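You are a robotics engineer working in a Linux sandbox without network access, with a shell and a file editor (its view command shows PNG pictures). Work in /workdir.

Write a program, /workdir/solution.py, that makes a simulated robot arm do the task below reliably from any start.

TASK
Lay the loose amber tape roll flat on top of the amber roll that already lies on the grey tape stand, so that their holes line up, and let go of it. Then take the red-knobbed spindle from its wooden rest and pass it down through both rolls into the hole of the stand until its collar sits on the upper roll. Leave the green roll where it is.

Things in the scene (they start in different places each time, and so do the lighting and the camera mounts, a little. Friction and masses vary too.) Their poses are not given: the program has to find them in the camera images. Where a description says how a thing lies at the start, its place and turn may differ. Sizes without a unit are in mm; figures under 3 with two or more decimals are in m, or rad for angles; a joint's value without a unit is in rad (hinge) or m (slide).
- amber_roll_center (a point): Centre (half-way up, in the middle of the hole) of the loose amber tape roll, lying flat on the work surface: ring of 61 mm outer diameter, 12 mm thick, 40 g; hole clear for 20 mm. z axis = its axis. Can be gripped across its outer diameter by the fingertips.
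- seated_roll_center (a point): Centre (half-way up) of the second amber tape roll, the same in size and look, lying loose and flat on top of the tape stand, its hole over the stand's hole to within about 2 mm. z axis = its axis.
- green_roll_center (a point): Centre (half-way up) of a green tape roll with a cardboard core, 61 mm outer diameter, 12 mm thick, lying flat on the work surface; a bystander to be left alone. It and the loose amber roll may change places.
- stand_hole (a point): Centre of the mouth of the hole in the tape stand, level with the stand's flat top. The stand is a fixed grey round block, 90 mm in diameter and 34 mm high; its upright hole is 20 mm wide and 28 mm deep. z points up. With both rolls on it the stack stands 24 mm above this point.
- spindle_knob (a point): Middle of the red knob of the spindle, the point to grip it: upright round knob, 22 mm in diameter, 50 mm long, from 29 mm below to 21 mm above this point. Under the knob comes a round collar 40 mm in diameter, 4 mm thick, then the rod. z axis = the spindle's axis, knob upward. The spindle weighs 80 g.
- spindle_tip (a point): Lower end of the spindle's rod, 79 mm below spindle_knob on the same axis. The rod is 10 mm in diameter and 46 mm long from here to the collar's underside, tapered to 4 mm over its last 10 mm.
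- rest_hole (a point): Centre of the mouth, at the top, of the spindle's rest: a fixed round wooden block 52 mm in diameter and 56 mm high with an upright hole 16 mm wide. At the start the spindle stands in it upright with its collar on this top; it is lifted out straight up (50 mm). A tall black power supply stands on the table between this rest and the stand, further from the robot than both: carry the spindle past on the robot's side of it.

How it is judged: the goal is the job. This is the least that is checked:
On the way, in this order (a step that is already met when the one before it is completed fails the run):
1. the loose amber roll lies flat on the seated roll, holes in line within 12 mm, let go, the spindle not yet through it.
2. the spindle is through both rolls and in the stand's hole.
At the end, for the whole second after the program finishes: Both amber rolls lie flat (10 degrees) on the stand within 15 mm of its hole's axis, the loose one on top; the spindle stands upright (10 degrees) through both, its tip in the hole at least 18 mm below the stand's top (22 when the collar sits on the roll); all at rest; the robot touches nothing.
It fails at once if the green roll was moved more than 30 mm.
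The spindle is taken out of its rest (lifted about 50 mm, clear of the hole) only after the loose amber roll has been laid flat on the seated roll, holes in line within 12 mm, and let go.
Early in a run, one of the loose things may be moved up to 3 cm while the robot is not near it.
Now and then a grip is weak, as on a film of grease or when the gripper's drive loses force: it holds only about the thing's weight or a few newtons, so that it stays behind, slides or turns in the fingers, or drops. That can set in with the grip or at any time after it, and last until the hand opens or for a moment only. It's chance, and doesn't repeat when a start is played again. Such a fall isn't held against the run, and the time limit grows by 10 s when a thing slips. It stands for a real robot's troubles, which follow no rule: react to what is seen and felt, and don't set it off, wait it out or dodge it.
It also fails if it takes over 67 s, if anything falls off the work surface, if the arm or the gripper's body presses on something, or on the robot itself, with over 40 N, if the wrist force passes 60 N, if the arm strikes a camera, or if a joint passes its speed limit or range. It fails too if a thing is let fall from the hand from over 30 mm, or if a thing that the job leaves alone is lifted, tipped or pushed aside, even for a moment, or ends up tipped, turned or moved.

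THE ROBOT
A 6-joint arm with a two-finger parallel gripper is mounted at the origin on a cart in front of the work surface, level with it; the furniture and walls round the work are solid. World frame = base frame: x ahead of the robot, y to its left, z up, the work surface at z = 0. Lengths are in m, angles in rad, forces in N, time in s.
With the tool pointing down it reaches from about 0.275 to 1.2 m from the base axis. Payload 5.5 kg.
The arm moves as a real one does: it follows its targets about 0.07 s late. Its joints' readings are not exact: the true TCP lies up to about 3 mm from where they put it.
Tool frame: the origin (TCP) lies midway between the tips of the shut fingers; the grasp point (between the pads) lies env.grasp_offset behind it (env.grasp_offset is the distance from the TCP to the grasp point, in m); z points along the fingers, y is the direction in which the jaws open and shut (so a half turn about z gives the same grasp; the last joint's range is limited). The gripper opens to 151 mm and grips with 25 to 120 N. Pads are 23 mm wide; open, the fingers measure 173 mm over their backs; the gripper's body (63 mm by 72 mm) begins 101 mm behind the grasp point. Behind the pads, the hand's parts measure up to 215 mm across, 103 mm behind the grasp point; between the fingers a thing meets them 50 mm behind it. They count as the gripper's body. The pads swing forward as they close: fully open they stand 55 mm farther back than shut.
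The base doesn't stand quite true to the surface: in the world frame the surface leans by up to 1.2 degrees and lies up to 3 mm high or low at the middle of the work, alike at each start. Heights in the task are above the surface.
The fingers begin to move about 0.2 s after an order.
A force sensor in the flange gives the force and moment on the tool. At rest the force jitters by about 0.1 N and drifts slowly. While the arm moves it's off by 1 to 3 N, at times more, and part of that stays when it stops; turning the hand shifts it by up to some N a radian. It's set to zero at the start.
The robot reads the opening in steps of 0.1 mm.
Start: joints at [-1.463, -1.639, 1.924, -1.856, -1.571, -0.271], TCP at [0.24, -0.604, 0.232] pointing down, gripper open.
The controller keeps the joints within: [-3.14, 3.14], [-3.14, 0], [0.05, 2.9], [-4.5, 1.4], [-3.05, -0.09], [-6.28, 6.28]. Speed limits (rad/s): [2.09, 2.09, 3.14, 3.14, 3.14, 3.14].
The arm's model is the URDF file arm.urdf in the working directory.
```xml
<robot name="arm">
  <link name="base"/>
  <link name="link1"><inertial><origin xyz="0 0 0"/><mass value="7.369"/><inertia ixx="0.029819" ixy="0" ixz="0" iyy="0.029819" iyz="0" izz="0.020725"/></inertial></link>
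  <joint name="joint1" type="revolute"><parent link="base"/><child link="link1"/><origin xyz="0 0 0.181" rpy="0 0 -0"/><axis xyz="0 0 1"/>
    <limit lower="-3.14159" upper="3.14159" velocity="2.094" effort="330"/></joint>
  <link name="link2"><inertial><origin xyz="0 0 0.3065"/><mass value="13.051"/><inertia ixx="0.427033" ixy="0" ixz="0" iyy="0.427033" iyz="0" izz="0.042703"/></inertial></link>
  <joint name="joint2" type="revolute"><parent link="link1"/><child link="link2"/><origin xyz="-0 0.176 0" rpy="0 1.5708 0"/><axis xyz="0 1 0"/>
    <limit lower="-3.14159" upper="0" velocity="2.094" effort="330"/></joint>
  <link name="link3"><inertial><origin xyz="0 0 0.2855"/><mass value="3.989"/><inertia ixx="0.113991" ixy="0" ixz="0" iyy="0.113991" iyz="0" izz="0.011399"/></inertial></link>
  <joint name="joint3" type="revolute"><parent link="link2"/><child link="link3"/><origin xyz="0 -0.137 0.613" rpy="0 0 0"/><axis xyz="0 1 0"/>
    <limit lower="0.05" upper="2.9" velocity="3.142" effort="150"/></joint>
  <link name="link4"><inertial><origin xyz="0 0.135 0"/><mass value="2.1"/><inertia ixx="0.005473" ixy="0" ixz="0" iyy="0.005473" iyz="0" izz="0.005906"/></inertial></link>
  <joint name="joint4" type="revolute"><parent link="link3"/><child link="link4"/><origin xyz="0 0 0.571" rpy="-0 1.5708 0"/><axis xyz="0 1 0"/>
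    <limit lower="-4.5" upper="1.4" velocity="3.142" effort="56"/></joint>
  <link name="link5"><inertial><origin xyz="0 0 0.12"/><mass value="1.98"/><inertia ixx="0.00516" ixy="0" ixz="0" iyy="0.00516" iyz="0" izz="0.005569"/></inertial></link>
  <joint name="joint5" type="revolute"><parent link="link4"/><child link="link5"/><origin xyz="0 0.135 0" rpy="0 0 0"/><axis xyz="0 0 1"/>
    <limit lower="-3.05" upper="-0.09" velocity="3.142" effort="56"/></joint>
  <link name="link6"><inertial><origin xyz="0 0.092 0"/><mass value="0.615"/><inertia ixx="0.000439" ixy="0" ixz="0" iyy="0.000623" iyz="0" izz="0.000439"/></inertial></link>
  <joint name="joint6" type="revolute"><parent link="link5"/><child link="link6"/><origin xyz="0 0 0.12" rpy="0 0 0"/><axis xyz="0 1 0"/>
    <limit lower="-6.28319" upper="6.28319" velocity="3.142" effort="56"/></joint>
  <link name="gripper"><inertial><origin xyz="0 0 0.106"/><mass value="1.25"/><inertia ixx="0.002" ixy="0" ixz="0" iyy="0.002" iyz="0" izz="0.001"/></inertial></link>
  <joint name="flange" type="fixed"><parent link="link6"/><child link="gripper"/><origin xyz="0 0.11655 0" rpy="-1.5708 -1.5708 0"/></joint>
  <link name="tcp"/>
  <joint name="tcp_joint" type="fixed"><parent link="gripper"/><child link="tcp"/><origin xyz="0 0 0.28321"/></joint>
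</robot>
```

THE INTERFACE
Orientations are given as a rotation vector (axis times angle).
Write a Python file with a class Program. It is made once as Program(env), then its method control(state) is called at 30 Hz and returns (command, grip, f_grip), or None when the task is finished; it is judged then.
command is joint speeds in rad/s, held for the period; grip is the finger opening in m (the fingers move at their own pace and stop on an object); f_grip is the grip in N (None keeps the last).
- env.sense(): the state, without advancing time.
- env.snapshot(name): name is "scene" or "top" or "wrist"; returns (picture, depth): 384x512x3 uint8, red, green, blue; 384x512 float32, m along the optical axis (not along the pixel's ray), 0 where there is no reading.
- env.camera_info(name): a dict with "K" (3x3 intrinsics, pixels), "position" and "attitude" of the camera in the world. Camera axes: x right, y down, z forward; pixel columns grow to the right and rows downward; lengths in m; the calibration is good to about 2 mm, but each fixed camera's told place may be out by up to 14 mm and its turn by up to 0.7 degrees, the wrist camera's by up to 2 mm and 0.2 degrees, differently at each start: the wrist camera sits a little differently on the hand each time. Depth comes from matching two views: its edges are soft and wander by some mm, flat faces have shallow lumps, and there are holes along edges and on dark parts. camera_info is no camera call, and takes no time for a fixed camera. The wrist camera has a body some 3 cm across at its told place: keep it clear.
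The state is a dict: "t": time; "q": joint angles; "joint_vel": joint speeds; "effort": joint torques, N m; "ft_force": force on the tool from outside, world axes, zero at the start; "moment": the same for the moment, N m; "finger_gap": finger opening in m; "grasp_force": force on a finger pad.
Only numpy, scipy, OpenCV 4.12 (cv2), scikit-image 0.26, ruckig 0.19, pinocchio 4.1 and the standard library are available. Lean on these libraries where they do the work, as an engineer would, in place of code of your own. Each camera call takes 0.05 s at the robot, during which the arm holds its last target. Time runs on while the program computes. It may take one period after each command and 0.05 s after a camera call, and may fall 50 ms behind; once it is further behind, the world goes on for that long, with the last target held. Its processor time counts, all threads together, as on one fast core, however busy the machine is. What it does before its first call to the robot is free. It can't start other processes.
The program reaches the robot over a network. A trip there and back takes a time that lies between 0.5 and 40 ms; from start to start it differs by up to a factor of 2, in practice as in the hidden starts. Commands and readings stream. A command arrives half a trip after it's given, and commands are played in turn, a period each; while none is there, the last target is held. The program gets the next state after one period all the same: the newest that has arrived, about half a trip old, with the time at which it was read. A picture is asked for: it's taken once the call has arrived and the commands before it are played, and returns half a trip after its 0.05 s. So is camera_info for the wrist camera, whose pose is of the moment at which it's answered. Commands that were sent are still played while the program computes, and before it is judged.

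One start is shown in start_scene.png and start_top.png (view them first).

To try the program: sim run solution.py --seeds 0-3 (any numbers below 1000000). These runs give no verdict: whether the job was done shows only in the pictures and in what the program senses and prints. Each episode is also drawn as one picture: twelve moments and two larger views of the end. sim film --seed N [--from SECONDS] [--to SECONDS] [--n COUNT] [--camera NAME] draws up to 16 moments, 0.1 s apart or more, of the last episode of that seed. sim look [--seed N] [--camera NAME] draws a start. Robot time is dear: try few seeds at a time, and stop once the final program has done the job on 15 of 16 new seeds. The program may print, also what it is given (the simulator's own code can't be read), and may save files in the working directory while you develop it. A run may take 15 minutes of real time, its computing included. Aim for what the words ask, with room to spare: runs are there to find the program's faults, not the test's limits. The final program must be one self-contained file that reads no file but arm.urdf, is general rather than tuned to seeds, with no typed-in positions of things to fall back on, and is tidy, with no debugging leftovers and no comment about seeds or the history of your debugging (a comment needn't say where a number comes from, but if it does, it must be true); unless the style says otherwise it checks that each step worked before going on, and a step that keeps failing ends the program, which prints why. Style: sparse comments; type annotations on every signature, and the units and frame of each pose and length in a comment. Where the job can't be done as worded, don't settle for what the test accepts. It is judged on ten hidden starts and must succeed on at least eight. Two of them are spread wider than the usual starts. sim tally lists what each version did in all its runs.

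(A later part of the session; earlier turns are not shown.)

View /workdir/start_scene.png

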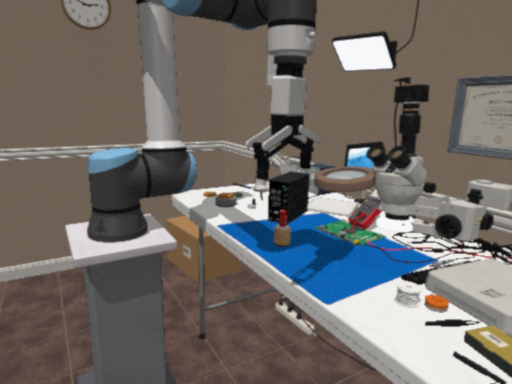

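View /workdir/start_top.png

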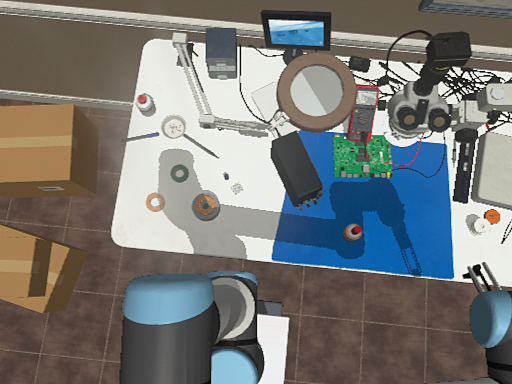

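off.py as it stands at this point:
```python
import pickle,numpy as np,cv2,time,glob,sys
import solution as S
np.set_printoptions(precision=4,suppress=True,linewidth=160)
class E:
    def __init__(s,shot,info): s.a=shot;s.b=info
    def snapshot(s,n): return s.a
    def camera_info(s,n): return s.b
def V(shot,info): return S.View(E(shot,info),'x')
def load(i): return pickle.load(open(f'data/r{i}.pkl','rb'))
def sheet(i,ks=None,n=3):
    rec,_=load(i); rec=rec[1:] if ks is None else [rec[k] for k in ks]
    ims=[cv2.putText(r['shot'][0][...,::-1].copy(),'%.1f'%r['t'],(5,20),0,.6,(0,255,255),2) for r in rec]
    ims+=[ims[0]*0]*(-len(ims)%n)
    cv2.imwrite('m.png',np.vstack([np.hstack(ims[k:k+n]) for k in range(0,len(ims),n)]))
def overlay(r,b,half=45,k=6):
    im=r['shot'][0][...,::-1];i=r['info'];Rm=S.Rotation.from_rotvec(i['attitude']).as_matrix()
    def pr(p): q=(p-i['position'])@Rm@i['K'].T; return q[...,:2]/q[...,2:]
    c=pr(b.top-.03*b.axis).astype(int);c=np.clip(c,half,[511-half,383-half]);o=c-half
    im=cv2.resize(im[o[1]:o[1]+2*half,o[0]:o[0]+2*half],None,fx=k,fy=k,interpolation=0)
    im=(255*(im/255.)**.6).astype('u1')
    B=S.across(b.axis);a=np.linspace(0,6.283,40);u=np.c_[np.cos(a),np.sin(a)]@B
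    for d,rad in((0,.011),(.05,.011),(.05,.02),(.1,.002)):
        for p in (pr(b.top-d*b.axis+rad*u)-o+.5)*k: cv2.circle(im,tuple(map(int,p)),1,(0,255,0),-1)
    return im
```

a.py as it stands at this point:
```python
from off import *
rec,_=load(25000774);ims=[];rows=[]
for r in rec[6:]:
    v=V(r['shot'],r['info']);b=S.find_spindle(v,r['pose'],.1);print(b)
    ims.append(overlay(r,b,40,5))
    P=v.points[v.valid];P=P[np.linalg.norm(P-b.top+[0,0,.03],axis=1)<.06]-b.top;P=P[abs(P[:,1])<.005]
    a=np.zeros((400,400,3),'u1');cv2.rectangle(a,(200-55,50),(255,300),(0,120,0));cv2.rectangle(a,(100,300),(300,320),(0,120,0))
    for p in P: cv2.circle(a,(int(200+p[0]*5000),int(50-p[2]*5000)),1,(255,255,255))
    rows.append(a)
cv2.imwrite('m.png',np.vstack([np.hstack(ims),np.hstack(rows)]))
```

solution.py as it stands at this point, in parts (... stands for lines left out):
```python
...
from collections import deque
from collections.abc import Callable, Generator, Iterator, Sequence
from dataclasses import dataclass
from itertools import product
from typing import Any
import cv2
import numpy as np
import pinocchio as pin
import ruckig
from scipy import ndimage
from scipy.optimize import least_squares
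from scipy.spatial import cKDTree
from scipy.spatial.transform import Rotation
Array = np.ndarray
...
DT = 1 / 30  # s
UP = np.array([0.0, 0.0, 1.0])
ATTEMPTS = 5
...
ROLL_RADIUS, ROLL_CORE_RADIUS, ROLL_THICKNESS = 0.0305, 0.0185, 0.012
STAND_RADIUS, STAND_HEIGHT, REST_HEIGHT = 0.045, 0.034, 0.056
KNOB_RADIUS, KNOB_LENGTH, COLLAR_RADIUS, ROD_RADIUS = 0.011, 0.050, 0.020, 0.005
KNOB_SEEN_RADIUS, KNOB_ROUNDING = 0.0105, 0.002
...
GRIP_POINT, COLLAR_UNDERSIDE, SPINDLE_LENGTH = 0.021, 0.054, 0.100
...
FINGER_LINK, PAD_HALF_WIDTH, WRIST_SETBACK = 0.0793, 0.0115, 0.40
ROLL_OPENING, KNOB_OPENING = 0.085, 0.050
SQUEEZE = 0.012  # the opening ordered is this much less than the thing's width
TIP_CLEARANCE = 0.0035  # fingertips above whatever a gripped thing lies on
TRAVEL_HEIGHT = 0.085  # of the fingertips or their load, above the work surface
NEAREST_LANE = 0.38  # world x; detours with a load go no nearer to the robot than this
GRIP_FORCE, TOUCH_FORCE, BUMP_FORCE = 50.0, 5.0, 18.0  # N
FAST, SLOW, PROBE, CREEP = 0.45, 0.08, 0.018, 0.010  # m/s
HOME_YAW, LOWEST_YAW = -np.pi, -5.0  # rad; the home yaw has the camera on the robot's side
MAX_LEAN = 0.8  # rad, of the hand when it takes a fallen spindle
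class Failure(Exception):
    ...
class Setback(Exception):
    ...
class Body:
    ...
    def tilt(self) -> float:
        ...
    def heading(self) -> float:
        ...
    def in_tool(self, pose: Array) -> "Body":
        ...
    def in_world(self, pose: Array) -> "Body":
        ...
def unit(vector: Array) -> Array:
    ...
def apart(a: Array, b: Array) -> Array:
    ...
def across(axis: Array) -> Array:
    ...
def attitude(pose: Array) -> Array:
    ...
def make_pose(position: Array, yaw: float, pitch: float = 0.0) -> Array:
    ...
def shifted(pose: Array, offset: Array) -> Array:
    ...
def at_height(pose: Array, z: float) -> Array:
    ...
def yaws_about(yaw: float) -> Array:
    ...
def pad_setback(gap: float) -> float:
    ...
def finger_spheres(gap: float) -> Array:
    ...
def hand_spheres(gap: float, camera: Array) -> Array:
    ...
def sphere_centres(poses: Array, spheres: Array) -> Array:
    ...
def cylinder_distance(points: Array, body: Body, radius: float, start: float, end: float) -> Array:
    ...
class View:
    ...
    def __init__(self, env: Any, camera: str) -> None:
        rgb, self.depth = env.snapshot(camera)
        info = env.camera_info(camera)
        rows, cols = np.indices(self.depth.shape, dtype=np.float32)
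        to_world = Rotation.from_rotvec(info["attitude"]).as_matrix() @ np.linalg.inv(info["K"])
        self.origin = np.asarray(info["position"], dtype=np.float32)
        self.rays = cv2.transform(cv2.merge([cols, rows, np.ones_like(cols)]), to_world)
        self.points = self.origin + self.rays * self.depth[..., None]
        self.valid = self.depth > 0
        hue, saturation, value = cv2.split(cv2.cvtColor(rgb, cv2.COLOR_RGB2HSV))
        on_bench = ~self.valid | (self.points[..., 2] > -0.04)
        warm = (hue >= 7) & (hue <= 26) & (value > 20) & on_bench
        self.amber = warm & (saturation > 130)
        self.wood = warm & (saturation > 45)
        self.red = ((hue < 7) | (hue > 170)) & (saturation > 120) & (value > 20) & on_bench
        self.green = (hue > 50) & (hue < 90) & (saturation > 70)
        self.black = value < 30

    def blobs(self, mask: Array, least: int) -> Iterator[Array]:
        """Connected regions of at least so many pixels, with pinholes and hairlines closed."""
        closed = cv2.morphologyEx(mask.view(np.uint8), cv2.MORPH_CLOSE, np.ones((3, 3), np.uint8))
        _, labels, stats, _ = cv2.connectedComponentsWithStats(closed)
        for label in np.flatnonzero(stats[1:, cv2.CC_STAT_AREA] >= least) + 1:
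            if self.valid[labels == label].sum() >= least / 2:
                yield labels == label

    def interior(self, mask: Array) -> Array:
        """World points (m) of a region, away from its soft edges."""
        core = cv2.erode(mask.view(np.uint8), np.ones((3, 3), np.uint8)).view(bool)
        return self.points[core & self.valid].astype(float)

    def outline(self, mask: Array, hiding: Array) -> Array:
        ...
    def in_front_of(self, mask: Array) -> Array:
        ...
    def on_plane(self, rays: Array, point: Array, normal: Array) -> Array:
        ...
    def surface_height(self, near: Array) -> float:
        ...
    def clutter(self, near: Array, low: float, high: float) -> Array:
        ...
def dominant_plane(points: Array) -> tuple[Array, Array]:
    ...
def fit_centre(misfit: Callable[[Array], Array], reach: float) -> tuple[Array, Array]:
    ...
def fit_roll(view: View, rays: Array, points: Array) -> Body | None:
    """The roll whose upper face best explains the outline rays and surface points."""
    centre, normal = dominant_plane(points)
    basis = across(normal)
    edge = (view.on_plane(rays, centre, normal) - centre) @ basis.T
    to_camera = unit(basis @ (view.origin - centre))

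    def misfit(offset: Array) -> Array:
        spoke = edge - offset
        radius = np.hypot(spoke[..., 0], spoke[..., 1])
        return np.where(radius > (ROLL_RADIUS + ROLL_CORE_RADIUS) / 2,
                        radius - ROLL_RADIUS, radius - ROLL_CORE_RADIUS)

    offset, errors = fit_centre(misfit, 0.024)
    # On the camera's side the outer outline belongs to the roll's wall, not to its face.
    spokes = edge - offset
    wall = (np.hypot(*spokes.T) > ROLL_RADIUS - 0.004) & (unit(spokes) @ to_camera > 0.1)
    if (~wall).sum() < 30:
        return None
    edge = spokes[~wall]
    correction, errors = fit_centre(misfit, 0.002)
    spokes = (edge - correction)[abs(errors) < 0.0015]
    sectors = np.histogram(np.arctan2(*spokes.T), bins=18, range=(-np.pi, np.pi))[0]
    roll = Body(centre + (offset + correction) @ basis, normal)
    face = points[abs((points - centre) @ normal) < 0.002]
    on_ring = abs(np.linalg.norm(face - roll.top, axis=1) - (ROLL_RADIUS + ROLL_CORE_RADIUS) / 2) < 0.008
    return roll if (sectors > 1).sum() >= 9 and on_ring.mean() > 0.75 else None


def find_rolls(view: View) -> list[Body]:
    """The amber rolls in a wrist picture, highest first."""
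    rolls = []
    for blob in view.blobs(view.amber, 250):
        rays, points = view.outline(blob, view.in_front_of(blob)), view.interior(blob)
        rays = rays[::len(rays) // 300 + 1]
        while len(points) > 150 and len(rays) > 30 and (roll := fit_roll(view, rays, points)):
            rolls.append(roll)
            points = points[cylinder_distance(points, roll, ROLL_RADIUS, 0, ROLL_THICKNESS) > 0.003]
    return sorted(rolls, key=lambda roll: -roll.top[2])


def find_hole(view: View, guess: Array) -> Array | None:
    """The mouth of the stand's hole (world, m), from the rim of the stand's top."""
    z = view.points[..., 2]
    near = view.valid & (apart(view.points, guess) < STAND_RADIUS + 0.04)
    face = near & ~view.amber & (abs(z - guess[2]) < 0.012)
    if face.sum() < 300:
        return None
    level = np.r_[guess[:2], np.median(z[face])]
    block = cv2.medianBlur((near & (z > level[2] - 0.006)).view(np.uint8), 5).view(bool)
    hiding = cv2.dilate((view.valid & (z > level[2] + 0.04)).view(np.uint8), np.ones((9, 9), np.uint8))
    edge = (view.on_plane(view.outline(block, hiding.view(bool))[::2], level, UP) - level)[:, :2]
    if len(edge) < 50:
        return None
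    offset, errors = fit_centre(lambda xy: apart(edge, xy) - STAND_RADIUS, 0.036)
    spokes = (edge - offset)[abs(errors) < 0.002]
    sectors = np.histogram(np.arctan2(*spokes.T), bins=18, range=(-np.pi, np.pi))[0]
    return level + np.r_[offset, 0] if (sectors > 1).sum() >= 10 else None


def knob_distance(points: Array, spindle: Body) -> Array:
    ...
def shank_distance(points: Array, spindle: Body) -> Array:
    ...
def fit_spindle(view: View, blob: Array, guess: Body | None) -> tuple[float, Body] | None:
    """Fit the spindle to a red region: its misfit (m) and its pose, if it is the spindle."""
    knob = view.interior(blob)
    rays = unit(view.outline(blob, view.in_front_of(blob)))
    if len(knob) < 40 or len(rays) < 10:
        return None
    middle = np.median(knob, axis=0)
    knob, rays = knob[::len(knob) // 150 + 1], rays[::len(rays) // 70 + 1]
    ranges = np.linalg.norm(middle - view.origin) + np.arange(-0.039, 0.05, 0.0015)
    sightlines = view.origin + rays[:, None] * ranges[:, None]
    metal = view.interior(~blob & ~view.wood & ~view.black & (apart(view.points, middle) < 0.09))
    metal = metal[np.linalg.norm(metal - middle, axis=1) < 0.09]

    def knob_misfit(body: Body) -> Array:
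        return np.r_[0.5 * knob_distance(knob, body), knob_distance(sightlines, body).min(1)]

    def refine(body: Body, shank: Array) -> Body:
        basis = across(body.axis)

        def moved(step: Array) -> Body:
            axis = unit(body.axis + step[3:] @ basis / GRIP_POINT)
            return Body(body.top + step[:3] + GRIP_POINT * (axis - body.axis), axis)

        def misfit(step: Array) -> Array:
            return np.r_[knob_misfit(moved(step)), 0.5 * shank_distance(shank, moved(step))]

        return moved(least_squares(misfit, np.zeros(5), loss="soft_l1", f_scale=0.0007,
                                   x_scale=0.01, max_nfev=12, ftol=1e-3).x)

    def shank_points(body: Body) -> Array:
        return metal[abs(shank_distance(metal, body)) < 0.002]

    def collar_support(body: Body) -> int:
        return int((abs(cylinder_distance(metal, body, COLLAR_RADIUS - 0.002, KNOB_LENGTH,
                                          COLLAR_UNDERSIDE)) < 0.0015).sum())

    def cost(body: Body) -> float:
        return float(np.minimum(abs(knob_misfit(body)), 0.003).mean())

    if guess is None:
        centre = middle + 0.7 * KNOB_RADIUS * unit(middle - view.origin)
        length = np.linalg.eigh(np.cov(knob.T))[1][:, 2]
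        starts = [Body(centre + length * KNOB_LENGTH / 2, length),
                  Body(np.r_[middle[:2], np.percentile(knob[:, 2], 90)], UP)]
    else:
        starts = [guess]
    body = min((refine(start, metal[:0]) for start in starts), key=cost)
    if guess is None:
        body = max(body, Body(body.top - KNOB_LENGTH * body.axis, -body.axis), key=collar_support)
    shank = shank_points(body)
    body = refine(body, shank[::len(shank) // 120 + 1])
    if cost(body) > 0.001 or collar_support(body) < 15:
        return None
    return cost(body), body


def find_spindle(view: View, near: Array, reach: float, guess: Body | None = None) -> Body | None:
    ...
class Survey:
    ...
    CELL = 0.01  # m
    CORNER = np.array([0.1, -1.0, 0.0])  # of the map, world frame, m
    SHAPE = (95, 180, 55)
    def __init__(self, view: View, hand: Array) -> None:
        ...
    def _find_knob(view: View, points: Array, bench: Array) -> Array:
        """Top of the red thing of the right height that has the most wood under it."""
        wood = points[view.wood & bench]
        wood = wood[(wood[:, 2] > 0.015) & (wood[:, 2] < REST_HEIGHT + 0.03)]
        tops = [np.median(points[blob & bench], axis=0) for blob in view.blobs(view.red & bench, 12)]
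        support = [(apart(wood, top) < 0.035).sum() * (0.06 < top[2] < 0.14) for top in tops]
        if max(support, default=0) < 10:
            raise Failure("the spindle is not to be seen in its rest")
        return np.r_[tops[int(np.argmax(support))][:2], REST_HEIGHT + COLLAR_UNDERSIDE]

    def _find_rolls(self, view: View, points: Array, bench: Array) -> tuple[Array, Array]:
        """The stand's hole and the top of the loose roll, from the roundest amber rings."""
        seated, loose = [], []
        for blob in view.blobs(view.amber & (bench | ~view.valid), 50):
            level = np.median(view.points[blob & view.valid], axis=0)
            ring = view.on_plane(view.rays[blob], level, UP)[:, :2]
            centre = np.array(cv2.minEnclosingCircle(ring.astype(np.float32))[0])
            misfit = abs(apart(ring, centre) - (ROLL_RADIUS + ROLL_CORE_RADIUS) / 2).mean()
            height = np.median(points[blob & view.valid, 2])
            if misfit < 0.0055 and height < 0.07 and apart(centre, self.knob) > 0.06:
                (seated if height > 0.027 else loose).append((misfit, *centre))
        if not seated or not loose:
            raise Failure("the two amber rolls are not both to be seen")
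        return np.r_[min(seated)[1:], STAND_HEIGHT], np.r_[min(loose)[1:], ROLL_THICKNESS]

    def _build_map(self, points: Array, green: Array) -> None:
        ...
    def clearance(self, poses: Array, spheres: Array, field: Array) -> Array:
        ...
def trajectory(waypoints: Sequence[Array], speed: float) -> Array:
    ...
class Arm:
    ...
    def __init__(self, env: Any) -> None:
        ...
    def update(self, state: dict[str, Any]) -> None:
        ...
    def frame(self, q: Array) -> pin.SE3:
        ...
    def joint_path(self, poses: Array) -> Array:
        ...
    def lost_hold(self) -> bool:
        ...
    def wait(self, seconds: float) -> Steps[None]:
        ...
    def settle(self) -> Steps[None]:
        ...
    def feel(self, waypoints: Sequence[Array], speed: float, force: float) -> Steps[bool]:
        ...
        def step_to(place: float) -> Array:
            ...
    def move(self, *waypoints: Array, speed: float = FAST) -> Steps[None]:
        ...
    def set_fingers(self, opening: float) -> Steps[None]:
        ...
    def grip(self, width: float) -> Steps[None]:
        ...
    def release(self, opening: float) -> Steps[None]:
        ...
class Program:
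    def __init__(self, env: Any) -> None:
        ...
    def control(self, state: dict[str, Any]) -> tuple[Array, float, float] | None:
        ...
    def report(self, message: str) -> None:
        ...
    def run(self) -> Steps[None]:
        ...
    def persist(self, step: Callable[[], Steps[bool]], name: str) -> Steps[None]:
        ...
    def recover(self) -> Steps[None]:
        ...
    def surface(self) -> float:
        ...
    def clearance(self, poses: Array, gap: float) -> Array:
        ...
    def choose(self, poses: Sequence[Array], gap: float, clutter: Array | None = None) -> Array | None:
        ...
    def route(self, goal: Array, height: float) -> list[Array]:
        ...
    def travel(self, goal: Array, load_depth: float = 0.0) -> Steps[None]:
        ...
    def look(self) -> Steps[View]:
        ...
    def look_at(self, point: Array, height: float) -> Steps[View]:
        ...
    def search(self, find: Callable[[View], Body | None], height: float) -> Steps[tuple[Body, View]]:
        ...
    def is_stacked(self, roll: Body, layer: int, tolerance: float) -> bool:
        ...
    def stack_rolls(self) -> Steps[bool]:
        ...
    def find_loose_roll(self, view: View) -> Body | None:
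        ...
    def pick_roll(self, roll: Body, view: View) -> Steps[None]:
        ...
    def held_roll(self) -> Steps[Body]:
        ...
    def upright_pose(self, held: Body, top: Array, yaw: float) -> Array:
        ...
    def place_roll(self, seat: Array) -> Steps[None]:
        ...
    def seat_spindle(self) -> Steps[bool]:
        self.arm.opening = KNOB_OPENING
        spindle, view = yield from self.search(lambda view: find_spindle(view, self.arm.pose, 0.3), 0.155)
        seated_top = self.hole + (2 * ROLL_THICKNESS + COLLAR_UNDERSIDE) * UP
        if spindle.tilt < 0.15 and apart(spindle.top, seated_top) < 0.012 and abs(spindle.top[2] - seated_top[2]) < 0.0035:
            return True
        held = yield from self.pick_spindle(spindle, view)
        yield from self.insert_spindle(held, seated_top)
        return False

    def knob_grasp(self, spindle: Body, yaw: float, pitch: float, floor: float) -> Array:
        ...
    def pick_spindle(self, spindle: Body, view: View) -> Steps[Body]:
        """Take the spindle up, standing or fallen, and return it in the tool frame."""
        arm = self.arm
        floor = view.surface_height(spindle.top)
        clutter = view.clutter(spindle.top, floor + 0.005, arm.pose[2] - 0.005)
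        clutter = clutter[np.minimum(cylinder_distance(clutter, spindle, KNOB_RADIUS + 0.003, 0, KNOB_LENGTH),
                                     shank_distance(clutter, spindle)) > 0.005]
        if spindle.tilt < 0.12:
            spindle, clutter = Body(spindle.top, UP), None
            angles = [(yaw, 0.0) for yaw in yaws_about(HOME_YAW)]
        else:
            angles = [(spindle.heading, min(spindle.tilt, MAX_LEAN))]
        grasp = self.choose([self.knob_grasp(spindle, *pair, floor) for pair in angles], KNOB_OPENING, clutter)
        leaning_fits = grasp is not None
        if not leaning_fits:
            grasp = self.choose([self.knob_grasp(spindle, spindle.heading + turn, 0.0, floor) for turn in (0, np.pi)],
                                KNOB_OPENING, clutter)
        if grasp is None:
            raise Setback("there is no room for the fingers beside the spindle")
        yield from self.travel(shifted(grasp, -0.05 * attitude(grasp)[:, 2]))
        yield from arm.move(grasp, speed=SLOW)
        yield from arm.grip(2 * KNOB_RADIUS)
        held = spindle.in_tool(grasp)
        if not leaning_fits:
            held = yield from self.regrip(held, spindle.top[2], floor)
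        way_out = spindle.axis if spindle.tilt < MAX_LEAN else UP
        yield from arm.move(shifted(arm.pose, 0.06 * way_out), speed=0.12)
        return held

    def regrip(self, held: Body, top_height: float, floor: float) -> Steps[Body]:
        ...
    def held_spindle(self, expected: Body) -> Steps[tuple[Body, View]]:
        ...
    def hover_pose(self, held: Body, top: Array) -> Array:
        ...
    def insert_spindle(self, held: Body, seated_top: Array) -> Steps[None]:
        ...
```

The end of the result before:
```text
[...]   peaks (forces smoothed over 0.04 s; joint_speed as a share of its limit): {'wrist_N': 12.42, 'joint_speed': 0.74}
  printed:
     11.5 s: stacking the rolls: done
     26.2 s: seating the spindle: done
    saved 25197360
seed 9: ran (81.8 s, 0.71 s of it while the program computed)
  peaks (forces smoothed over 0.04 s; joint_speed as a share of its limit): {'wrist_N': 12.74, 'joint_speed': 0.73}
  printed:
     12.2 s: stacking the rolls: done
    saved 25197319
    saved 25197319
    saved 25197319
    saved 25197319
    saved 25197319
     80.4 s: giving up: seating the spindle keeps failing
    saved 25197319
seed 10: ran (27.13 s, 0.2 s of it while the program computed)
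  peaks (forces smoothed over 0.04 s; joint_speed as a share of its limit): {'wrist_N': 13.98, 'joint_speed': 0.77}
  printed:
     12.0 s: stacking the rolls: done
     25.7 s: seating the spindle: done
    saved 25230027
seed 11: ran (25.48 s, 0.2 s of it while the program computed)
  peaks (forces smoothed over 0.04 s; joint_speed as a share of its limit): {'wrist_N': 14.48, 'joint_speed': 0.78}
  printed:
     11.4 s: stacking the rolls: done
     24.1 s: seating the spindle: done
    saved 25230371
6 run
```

```bash
cd /workdir; sed -n '/^seed 9:/,/^seed 10:/p' out.txt; grep "9 drawn" out.txt; python -c "
from off import *
sheet(25197319,range(4,13))"; cp $(grep "9 drawn" out.txt | awk '{print $NF}') m2.png
```

View /workdir/m.png

```text
seed 9: ran (81.8 s, 0.71 s of it while the program computed)
  peaks (forces smoothed over 0.04 s; joint_speed as a share of its limit): {'wrist_N': 12.74, 'joint_speed': 0.73}
  printed:
       3.1 find_hole [8ms] tcp [540.5 123.  115. ] [-3.14  0.  ] -> [500.  120.5  36.5]
       3.1 find_rolls [14ms] tcp [540.5 123.  115. ] [-3.14  0.  ] -> [499.2 120.8  49. ] tilt 0.6 hd 53
       4.6 find_rolls [15ms] tcp [416.8 379.7  97.5] [-3.14  0.  ] -> [392.2 384.7  13.7] tilt 0.8 hd 43
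       4.8 find_rolls [12ms] tcp [416.8 379.7  97.5] [-3.14  0.  ] -> [392.  384.5  13.6] tilt 0.9 hd 32
       9.2 find_rolls [24ms] tcp [499.6 120.7  87.5] [-3.14  0.  ] -> [499.5 121.1 101.1] tilt 0.8 hd 24; [501.  115.9  48.6] tilt 0.9 hd 20
       12.2 find_hole [8ms] tcp [525.  120.5 117.5] [-3.14  0.  ] -> [500.  120.5  36.4]
       12.2 find_rolls [8ms] tcp [525.  120.5 117.5] [-3.14  0.  ] -> [499.8 122.2  61.2] tilt 0.8 hd 42
     12.2 s: stacking the rolls: done
       14.7 find_spindle [36ms] tcp [ 437.3 -247.8  157.4] [-3.14  0.  ] -> [ 415.7 -250.9  116.3] tilt 14.0 hd 166
       14.9 find_spindle [44ms] tcp [ 437.3 -247.8  157.4] [-3.14  0.  ] -> [ 415.6 -251.   116.2] tilt 14.1 hd 165
       18.7 find_spindle [28ms] tcp [ 411.9 -250.   131.7] [-3.4   0.25] -> [ 402.6 -246.6  173.2] tilt 2.9 hd 167
       21.1 find_spindle [24ms] tcp [507.7 119.6 140.4] [-3.14  0.2 ] -> [501.  120.8 182. ] tilt 2.3 hd -73
       27.0 find_spindle [36ms] tcp [525.  120.5 157.4] [-3.14 -0.  ] -> [498.2 120.9 115.8] tilt 12.9 hd 168
       30.8 find_spindle [24ms] tcp [494.7 121.7 131.4] [-3.35  0.23] -> [486.1 123.9 168.5] tilt 0.8 hd 55
       31.8 find_spindle [16ms] tcp [509.1 120.2 145.3] [-3.14  0.23] -> [500.4 121.1 182.3] tilt 1.1 hd -110
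       37.8 find_spindle [36ms] tcp [525.  120.5 157.4] [-3.14  0.  ] -> [499.  121.1 115.6] tilt 13.1 hd 171
       41.6 find_spindle [24ms] tcp [495.4 121.6 131.2] [-3.3   0.23] -> None
       41.7 find_spindle [36ms] tcp [495.4 121.6 131.2] [-3.3   0.23] -> [486.4 124.  172.7] tilt 8.3 hd 75
       42.6 find_spindle [24ms] tcp [510.  119.6 141.1] [-3.14  0.24] -> [500.8 120.8 182.5] tilt 2.5 hd -120
       48.6 find_spindle [39ms] tcp [525.  120.5 157.4] [-3.14 -0.  ] -> [498.4 120.6 115.6] tilt 13.6 hd 163
       52.3 find_spindle [28ms] tcp [494.8 121.7 131.1] [-3.44  0.24] -> [483.3 124.1 172.9] tilt 24.7 hd -145
       53.5 find_spindle [27ms] tcp [501.6 121.5 139. ] [-3.14 -0.  ] -> [501.3 122.6 182.5] tilt 10.8 hd 6
       59.8 find_spindle [39ms] tcp [525.  120.5 157.4] [-3.14 -0.  ] -> [499.1 120.8 115.8] tilt 13.3 hd 167
       63.6 find_spindle [23ms] tcp [495.5 121.6 131.4] [-3.37  0.23] -> None
       63.7 find_spindle [36ms] tcp [495.5 121.6 131.4] [-3.37  0.23] -> [486.4 123.4 172.9] tilt 10.5 hd 79
       64.7 find_spindle [23ms] tcp [509.1 120.9 140.9] [-3.14  0.23] -> [500.4 121.9 182.3] tilt 0.9 hd -12
    saved 25197319
    saved 25197319
       70.7 find_spindle [40ms] tcp [525.  120.5 157.4] [-3.14  0.  ] -> [499.5 120.9 115.7] tilt 13.3 hd 166
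    saved 25197319
       74.5 find_spindle [28ms] tcp [495.9 121.8 131.3] [-3.39  0.23] -> [486.5 123.9 172.8] tilt 15.3 hd -117
    saved 25197319
       75.5 find_spindle [20ms] tcp [507.1 120.8 140.3] [-3.14  0.17] -> [500.5 122.  182.1] tilt 3.7 hd -26
    saved 25197319
     80.4 s: giving up: seating the spindle keeps failing
    saved 25197319
seed 10: ran (27.13 s, 0.2 s of it while the program computed)
seed 9 drawn, picture: /workdir/pics/film_17_9.png
```

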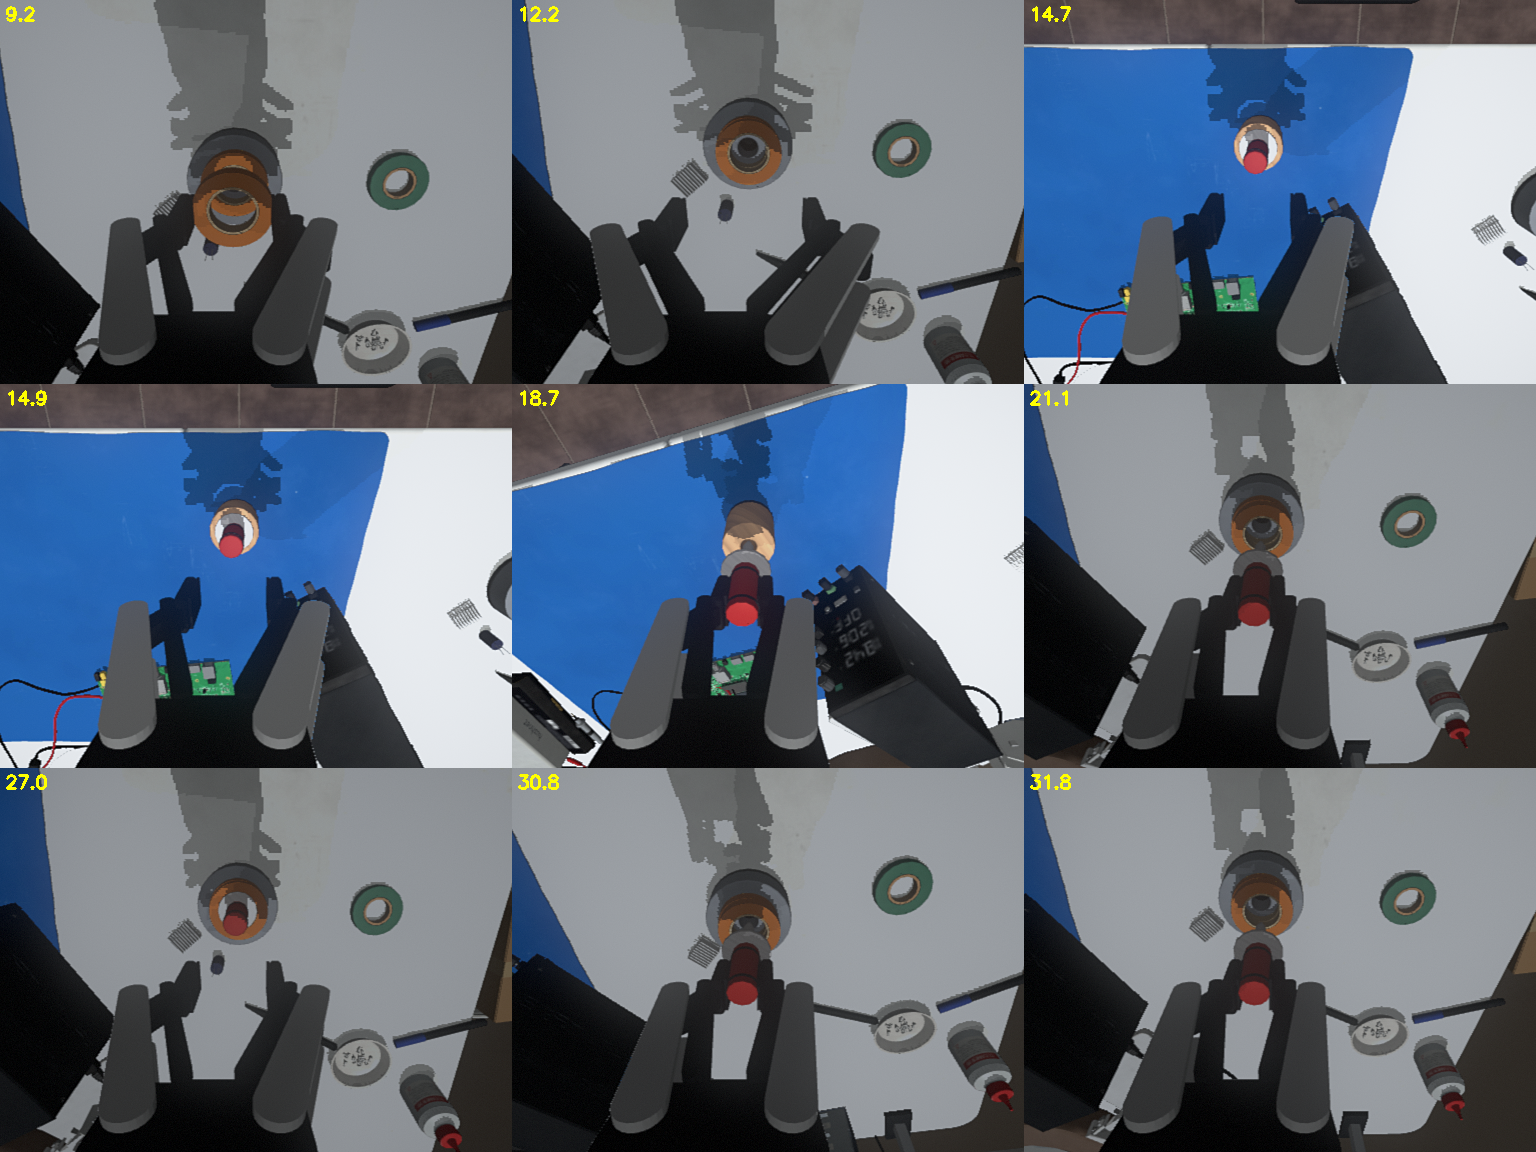

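```bash
cd /workdir; cat > a.py <<'E'
from off import *
rec,_=load(25197319)
for k in (7,10):
    r=rec[k];hsv=cv2.cvtColor(r['shot'][0],cv2.COLOR_RGB2HSV);print(hsv[130:172:2,233 if k==7 else 236].T)
ims=[]
for f in sorted(glob.glob('data/r*.pkl')):
    rec,_=pickle.load(open(f,'rb'))
    o=[]
    for r in (rec[0],rec[1]):
        hsv=cv2.cvtColor(r['shot'][0],cv2.COLOR_RGB2HSV);v=V(r['shot'],r['info'])
        if r['name']=='top':
            s=S.Survey(v,np.array([.24,-.6,.23]));c=np.r_[s.hole[:2],.05];m=v.valid&(S.apart(v.points,c)<.036)&(hsv[...,0]<30)&(hsv[...,1]>70)
        else:
            b=S.find_rolls(v)[0];d=S.apart(v.points,b.top);m=v.valid&(d>.021)&(d<.027)
        o+=[np.percentile(hsv[m][:,i],[3,50,97]).astype(int) for i in range(3)]
    print(f,*o)
rec,_=load(25197319)
for k in (1,7,8,10):
    hsv=cv2.cvtColor(rec[k]['shot'][0],cv2.COLOR_RGB2HSV)[90:250,160:320]
    ims.append(cv2.resize(np.vstack([rec[k]['shot'][0][90:250,160:320,::-1],cv2.applyColorMap(hsv[...,1],cv2.COLORMAP_TURBO)]),None,fx=2.5,fy=2.5,interpolation=0))
cv2.imwrite('m.png',np.hstack(ims))
E
python a.py
```

View /workdir/m.png

```text
[[109 111 115 115 126 139 166 165 166 136 162 177 178 178 178 178 178 178 178 177 177]
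 [ 14  13  11  11  10  80 119 117 117  73 104 162 157 158 158 158 159 160 159 159 160]
 [141 139 140 141 131  54  77  76  76  59  71 175 198 197 197 195 196 195 194 194 193]]
[[150 150   0   2   2   2   0 178   1   1   1   0   0   0   0   1   0   0 179  12  12]
 [  3   3  32  93  90  91  20  93 120 153 153 152 148 148 146 148 148 148 147 155 163]
 [ 85  85  40  52  54  53  39  52  72 122 123 121 122 122 122 121 121 119 118 138 141]]
data/r25000774.pkl [10 15 18] [ 88 231 253] [110 215 228] [  0  90 150] [  0 102 255] [  0   6 116]
data/r25103232.pkl [11 17 19] [ 87 229 252] [162 240 244] [  0 100 143] [  0  21 171] [ 5 62 96]
data/r25103333.pkl [10 14 16] [ 77 177 190] [145 228 233] [  0  90 150] [  0  14 255] [  0  54 130]
data/r25103406.pkl [ 7 15 18] [ 79 231 247] [153 225 236] [  0  90 150] [  0  64 196] [ 5 39 79]
data/r25103414.pkl [ 9 17 19] [ 89 221 246] [159 239 245] [  0  45 150] [  0  36 255] [  1  53 174]
data/r25197319.pkl [ 9 16 18] [ 93 227 248] [113 243 248] [  0  90 150] [  0  73 255] [  1  11 133]
data/r25197360.pkl [10 17 18] [ 82 223 244] [134 237 244] [  0  20 150] [  0  85 255] [  0  49 158]
data/r25197376.pkl [10 15 17] [ 78 231 252] [124 221 232] [  0  90 150] [  0  14 255] [  0  47 112]
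data/r25197417.pkl [10 14 16] [ 77 177 190] [145 228 233] [  0  90 150] [  0  14 255] [  0  54 130]
data/r25230027.pkl [10 12 16] [ 78 174 185] [156 217 228] [  0  30 150] [  0  43 255] [  2  70 138]
data/r25230371.pkl [11 15 17] [ 80 225 246] [122 209 221] [  0 105 150] [  0   8 255] [  2  61 124]
```

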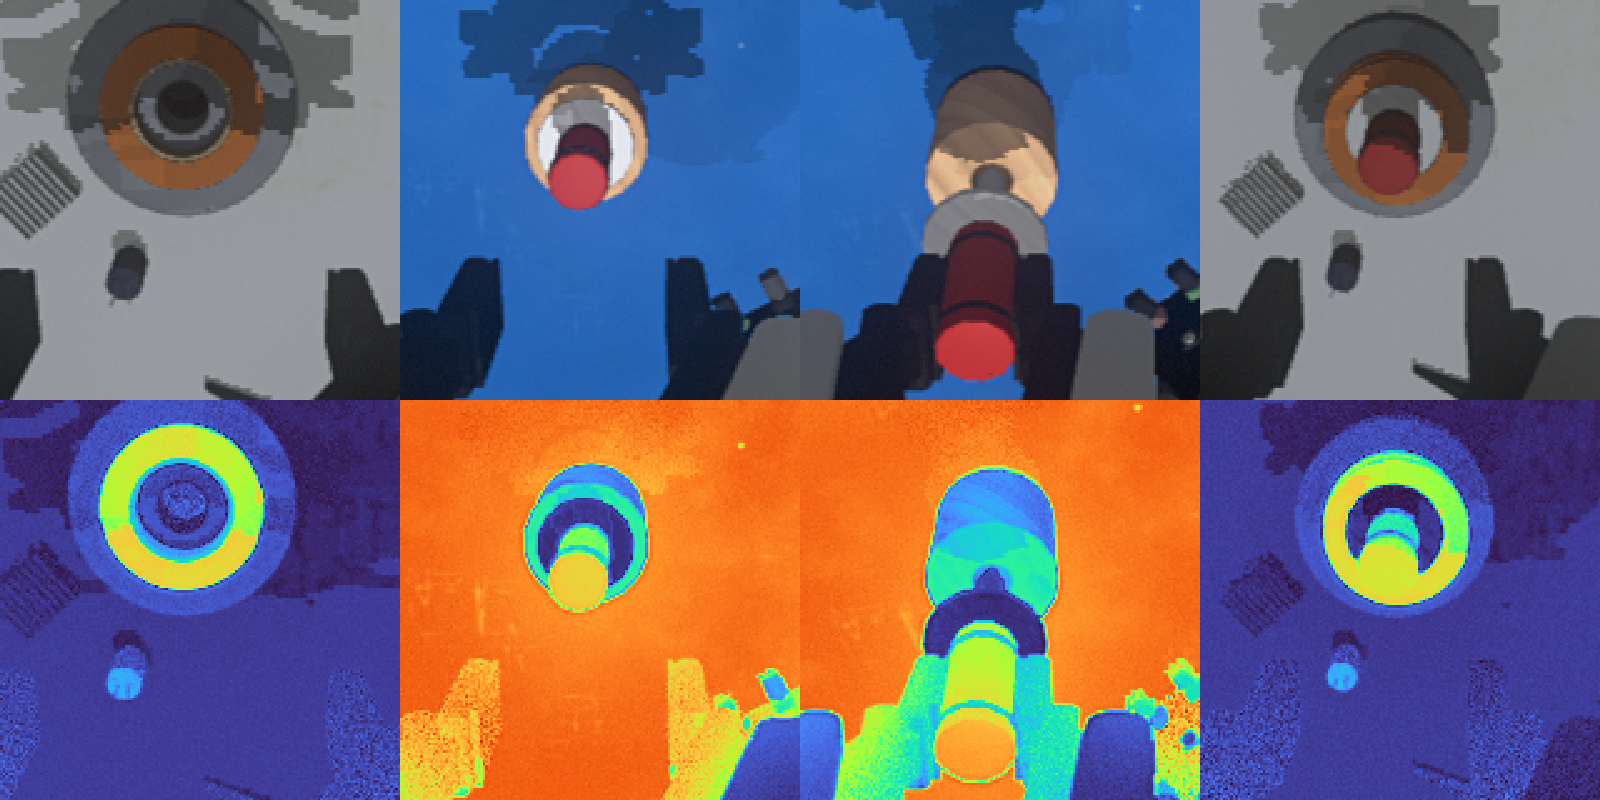

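```bash
cd /workdir; cat > a.py <<'E'
from off import *
def deveil(rgb,sig):
    small=cv2.resize(rgb,(32,24),interpolation=cv2.INTER_AREA).astype('f4')
    glow=cv2.resize(cv2.GaussianBlur(small,(0,0),sig),(512,384))
    k=np.percentile((rgb[::4,::4].sum(-1)/glow[::4,::4].sum(-1)),2)
    return np.clip(rgb-k*glow,0,255).astype('u1'),k
for f in sorted(glob.glob('data/r*.pkl')):
    rec,_=pickle.load(open(f,'rb'));print(f,[round(float(deveil(r['shot'][0],4)[1]),2) for r in rec[:8]])
rec,_=load(25197319);rows=[]
for sig in (None,2,6):
    ims=[]
    for k in (1,8,10):
        im=rec[k]['shot'][0]
        if sig: im=deveil(im,sig)[0]
        ims.append((255*(im[...,::-1]/255.)**.5).astype('u1'))
    rows.append(np.hstack(ims))
cv2.imwrite('m.png',np.vstack(rows))
E
python a.py
```

View /workdir/m.png

```text
data/r25000774.pkl [0.15, 0.02, 0.06, 0.02, 0.02, 0.03, 0.03, 0.01]
data/r25103232.pkl [0.13, 0.11, 0.18, 0.18, 0.12, 0.11, 0.19, 0.19]
data/r25103333.pkl [0.23, 0.01, 0.01, 0.01, 0.02, 0.01, 0.02, 0.01]
data/r25103406.pkl [0.16, 0.07, 0.04, 0.06, 0.06, 0.11, 0.1, 0.11]
data/r25103414.pkl [0.12, 0.02, 0.05, 0.02, 0.02, 0.03, 0.03, 0.01]
data/r25197319.pkl [0.14, 0.07, 0.13, 0.12, 0.07, 0.07, 0.19, 0.19]
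data/r25197360.pkl [0.14, 0.03, 0.04, 0.02, 0.02, 0.05, 0.05, 0.06]
data/r25197376.pkl [0.12, 0.01, 0.02, 0.01, 0.01, 0.03, 0.03, 0.01]
data/r25197417.pkl [0.23, 0.01, 0.02, 0.01, 0.01, 0.06, 0.06, 0.06]
data/r25230027.pkl [0.23, 0.05, 0.04, 0.04, 0.05, 0.05, 0.02, 0.02]
data/r25230371.pkl [0.15, 0.04, 0.03, 0.04, 0.04, 0.11, 0.11, 0.12]
```

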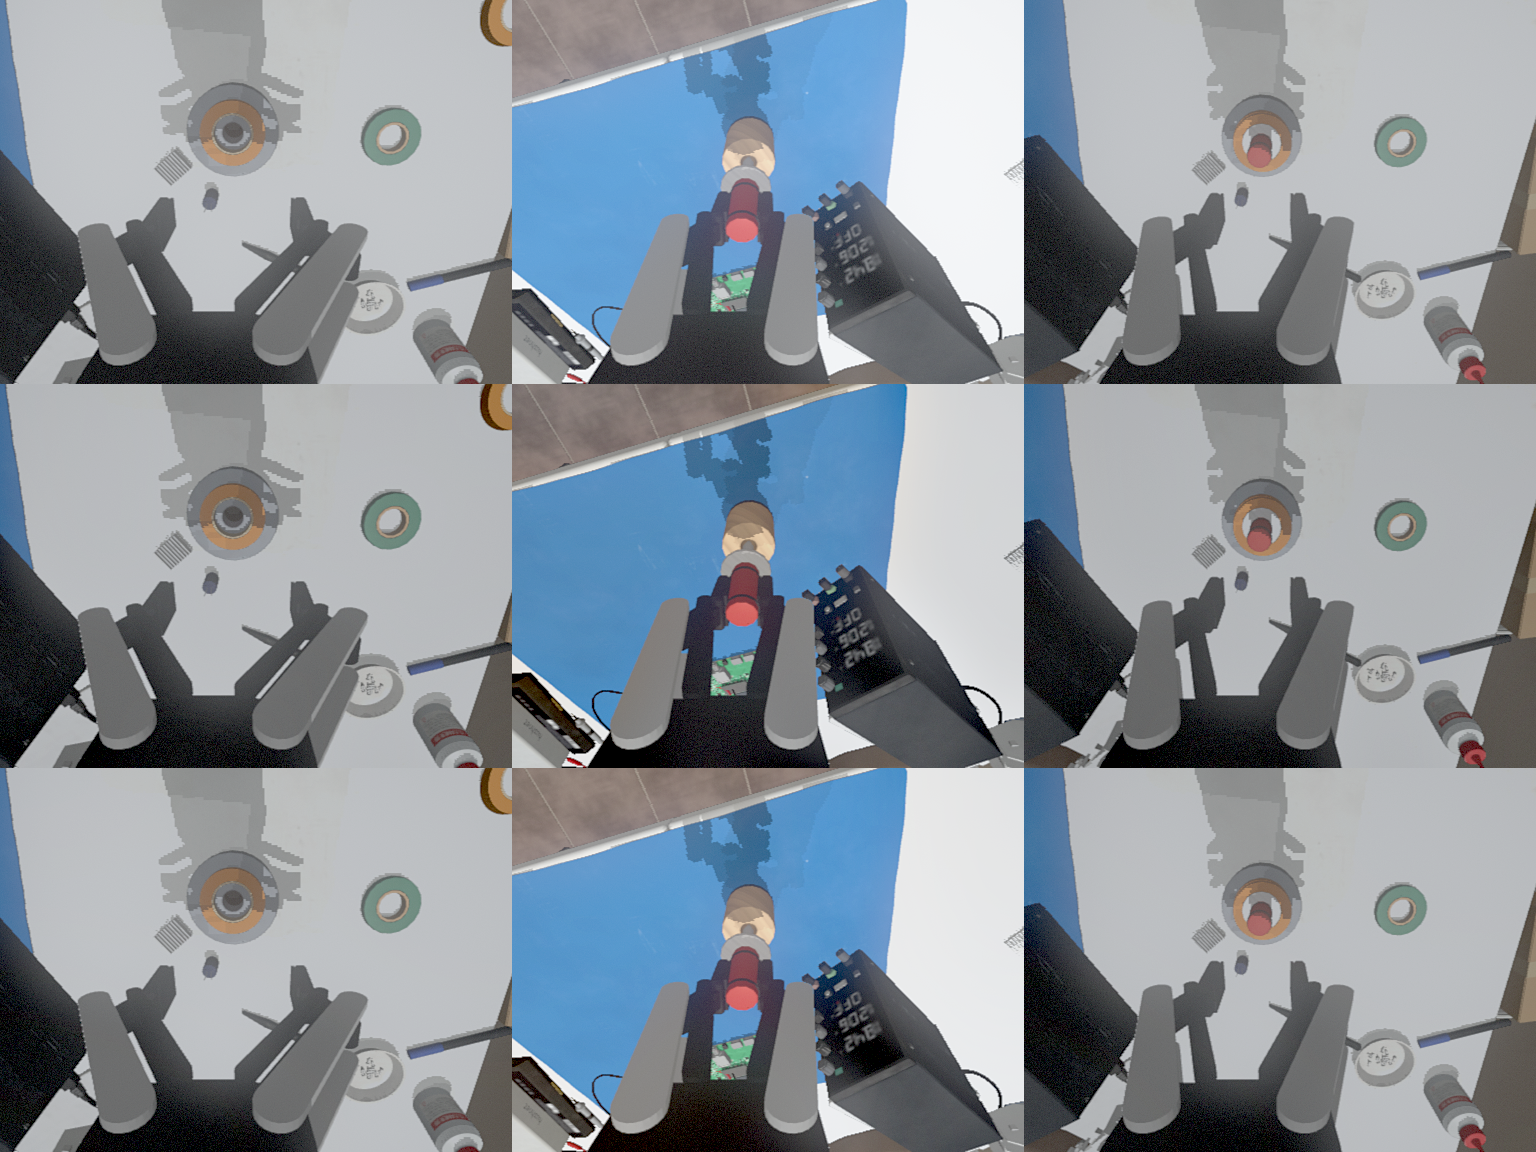

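```bash
cd /workdir; python - <<'E'
s=open('solution.py').read()
def rep(a,b,n=1):
    global s
    assert s.count(a)==n,(a,s.count(a)); s=s.replace(a,b)
a=s.index("        warm = (hue >= 7)");b=s.index("        self.green =")
s=s[:a]+'''        # Glare on the lens washes colours out but keeps their hue, so the saturation limits are loose.
        coloured = on_bench & (np.ptp(rgb, axis=-1) > 11) & (saturation > 55)
        self.saturation = saturation
        self.warm = coloured & (hue >= 7) & (hue <= 26)
        self.red = coloured & ((hue < 7) | (hue > 155))
'''+s[b:]
rep('''    def interior(''','''    def amber_blobs(self, least: int) -> Iterator[Array]:
        """Warm-coloured regions without their paler parts, such as a roll's cardboard core."""
        for blob in self.blobs(self.warm, least):
            yield from self.blobs(blob & (self.saturation > 0.66 * np.percentile(self.saturation[blob], 65)), least)

    def interior(''')
rep("view.blobs(view.amber, 250)","view.amber_blobs(250)")
rep("near & ~view.amber &","near & ~view.warm &")
rep("~view.wood","~view.warm"); rep("view.wood & bench","view.warm & bench")
rep("view.blobs(view.amber & (bench | ~view.valid), 50):\n","view.amber_blobs(50):\n            if not (blob & bench).any():\n                continue\n")
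rep('''    on_ring = abs(np.linalg.norm(face - roll.top, axis=1) - (ROLL_RADIUS + ROLL_CORE_RADIUS) / 2) < 0.008
    return roll if (sectors > 1).sum() >= 9 and on_ring.mean() > 0.75 else None
''','''    inner, outer = np.percentile(np.linalg.norm(face - roll.top, axis=1), (10, 85))
    is_ring = 0 < inner - ROLL_CORE_RADIUS < 0.005 and -0.001 < ROLL_RADIUS - outer < 0.0045
    return roll if is_ring and (sectors > 1).sum() >= 9 else None
''')
rep("if spindle.tilt < 0.15 and apart(spindle.top, seated_top) < 0.012 and","if apart(spindle.top, seated_top) < 0.01 and")
rep("        if spindle.tilt < 0.12:\n","        if spindle.tilt < 0.12 or spindle.top[2] - floor > SPINDLE_LENGTH + 0.004:\n")
open('solution.py','w').write(s)
E
cat > a.py <<'E'
from off import *
def haze(r,k):
    im=r['shot'][0].astype('f4');g=cv2.GaussianBlur(im,(0,0),40)
    return ((im*(1-k)+g*k).astype('u1'),r['shot'][1])
def f(b): return None if b is None else f"{np.round(b.top*1e3,1)} {np.degrees(b.tilt):.1f}"
for fn in sorted(glob.glob('data/r*.pkl')):
    rec,_=pickle.load(open(fn,'rb'));print(fn)
    for k in (0,.2):
        s=S.Survey(V(haze(rec[0],k),rec[0]['info']),np.array([.24,-.6,.23]));print('  top',s.hole,s.roll,s.knob)
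    for r in rec[1:12]:
        o=[]
        for k in (0,.2):
            v=V(haze(r,k),r['info']);o.append(([f(b) for b in S.find_rolls(v)],f(S.find_spindle(v,r['pose'],.3))))
        print('  %.1f'%r['t'],*o)
E
python a.py
```

```text
data/r25000774.pkl
  top [0.4358 0.1485 0.034 ] [0.5711 0.392  0.012 ] [ 0.4118 -0.2956  0.11  ]
  top [0.4362 0.1483 0.034 ] [0.5709 0.3925 0.012 ] [ 0.4118 -0.2956  0.11  ]
  3.0 (['[425.6 146.8  49.2] 0.6', '[574.6 400.8  11.9] 0.4'], None) (['[425.5 146.9  49.2] 0.6', '[574.6 400.6  11.9] 0.4'], None)
  4.5 (['[575.1 401.6  13.2] 0.4'], None) (['[575.1 401.6  13.2] 0.4'], None)
  8.5 (['[425.2 149.  101. ] 0.5', '[425.8 147.6  48.8] 0.6'], None) (['[424.9 148.2 101. ] 0.5'], None)
  11.3 (['[425.4 147.8  61.4] 0.5'], None) (['[425.4 147.8  61.4] 0.6'], None)
  13.3 ([], '[ 404.5 -298.7  116.8] 1.0') ([], '[ 404.3 -298.6  116.4] 2.4')
  13.5 ([], '[ 404.7 -298.7  116.6] 0.7') ([], '[ 404.4 -298.6  116.7] 1.8')
  16.6 ([], '[ 404.7 -297.8  175.6] 0.6') ([], '[ 404.9 -298.2  124.2] 179.2')
  18.4 (['[424.7 147.4  61.4] 0.7'], '[425.6 149.9 182.4] 0.4') (['[424.7 147.5  61.4] 0.6'], '[425.4 150.1 182. ] 1.0')
  22.5 (['[425.3 147.1  61.6] 0.7'], '[425.8 149.9 115.2] 1.0') (['[425.3 147.   61.6] 0.7'], '[425.7 150.  115.2] 2.1')
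data/r25103232.pkl
  top [0.461 0.002 0.034] [0.5195 0.4197 0.012 ] [ 0.4101 -0.3043  0.11  ]
  top [0.461 0.002 0.034] [0.5195 0.4196 0.012 ] [ 0.4098 -0.3041  0.11  ]
  2.8 (['[469.6  -0.8  47. ] 0.8'], None) (['[469.6  -0.8  47. ] 0.8'], None)
  4.7 (['[541.8 407.9  10.1] 0.6'], None) (['[541.8 407.9  10.1] 0.6'], None)
  4.9 (['[541.5 407.7   9.9] 0.6'], None) (['[541.5 407.8   9.9] 0.6'], None)
  9.3 (['[469.5  -1.1  99.6] 0.6', '[470.1  -2.   46.9] 0.4'], None) (['[469.3  -0.   99.6] 0.7'], None)
  12.2 (['[469.7  -0.4  59.3] 0.7'], None) (['[469.6  -0.3  59.3] 0.7'], None)
  14.5 ([], '[ 423.8 -308.8  113.6] 0.5') (['[469.9  -0.1  58.5] 1.5'], '[ 423.3 -308.7  113.8] 2.1')
  14.7 ([], '[ 423.8 -308.9  113.7] 0.4') ([], '[ 423.5 -308.9  113.5] 1.8')
  17.8 ([], '[ 423.6 -308.7  173.2] 0.9') ([], '[ 423.6 -308.7  173.4] 0.6')
  19.9 (['[468.9  -0.8  59.3] 0.7'], '[469.7   0.1 180.2] 0.3') (['[468.8  -0.8  59.3] 0.6'], '[470.   -0.9 127.9] 179.2')
  25.5 (['[469.1  -0.7  59.2] 0.9'], '[469.5  -0.1 113.4] 0.8') (['[469.   -1.7  59.2] 0.9'], '[469.3  -0.1 113.3] 2.0')
data/r25103333.pkl
  top [0.4318 0.1417 0.034 ] [0.4284 0.2582 0.012 ] [ 0.5651 -0.3802  0.11  ]
Traceback (most recent call last):
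  File "/workdir/a.py", line 9, in <module>
    s=S.Survey(V(haze(rec[0],k),rec[0]['info']),np.array([.24,-.6,.23]));print('  top',s.hole,s.roll,s.knob)
  File "/workdir/solution.py", line 408, in __init__
    self.knob = self._find_knob(view, points, bench)
                ~~~~~~~~~~~~~~~^^^^^^^^^^^^^^^^^^^^^
  File "/workdir/solution.py", line 422, in _find_knob
    raise Failure("the spindle is not to be seen in its rest")
solution.Failure: the spindle is not to be seen in its rest
```

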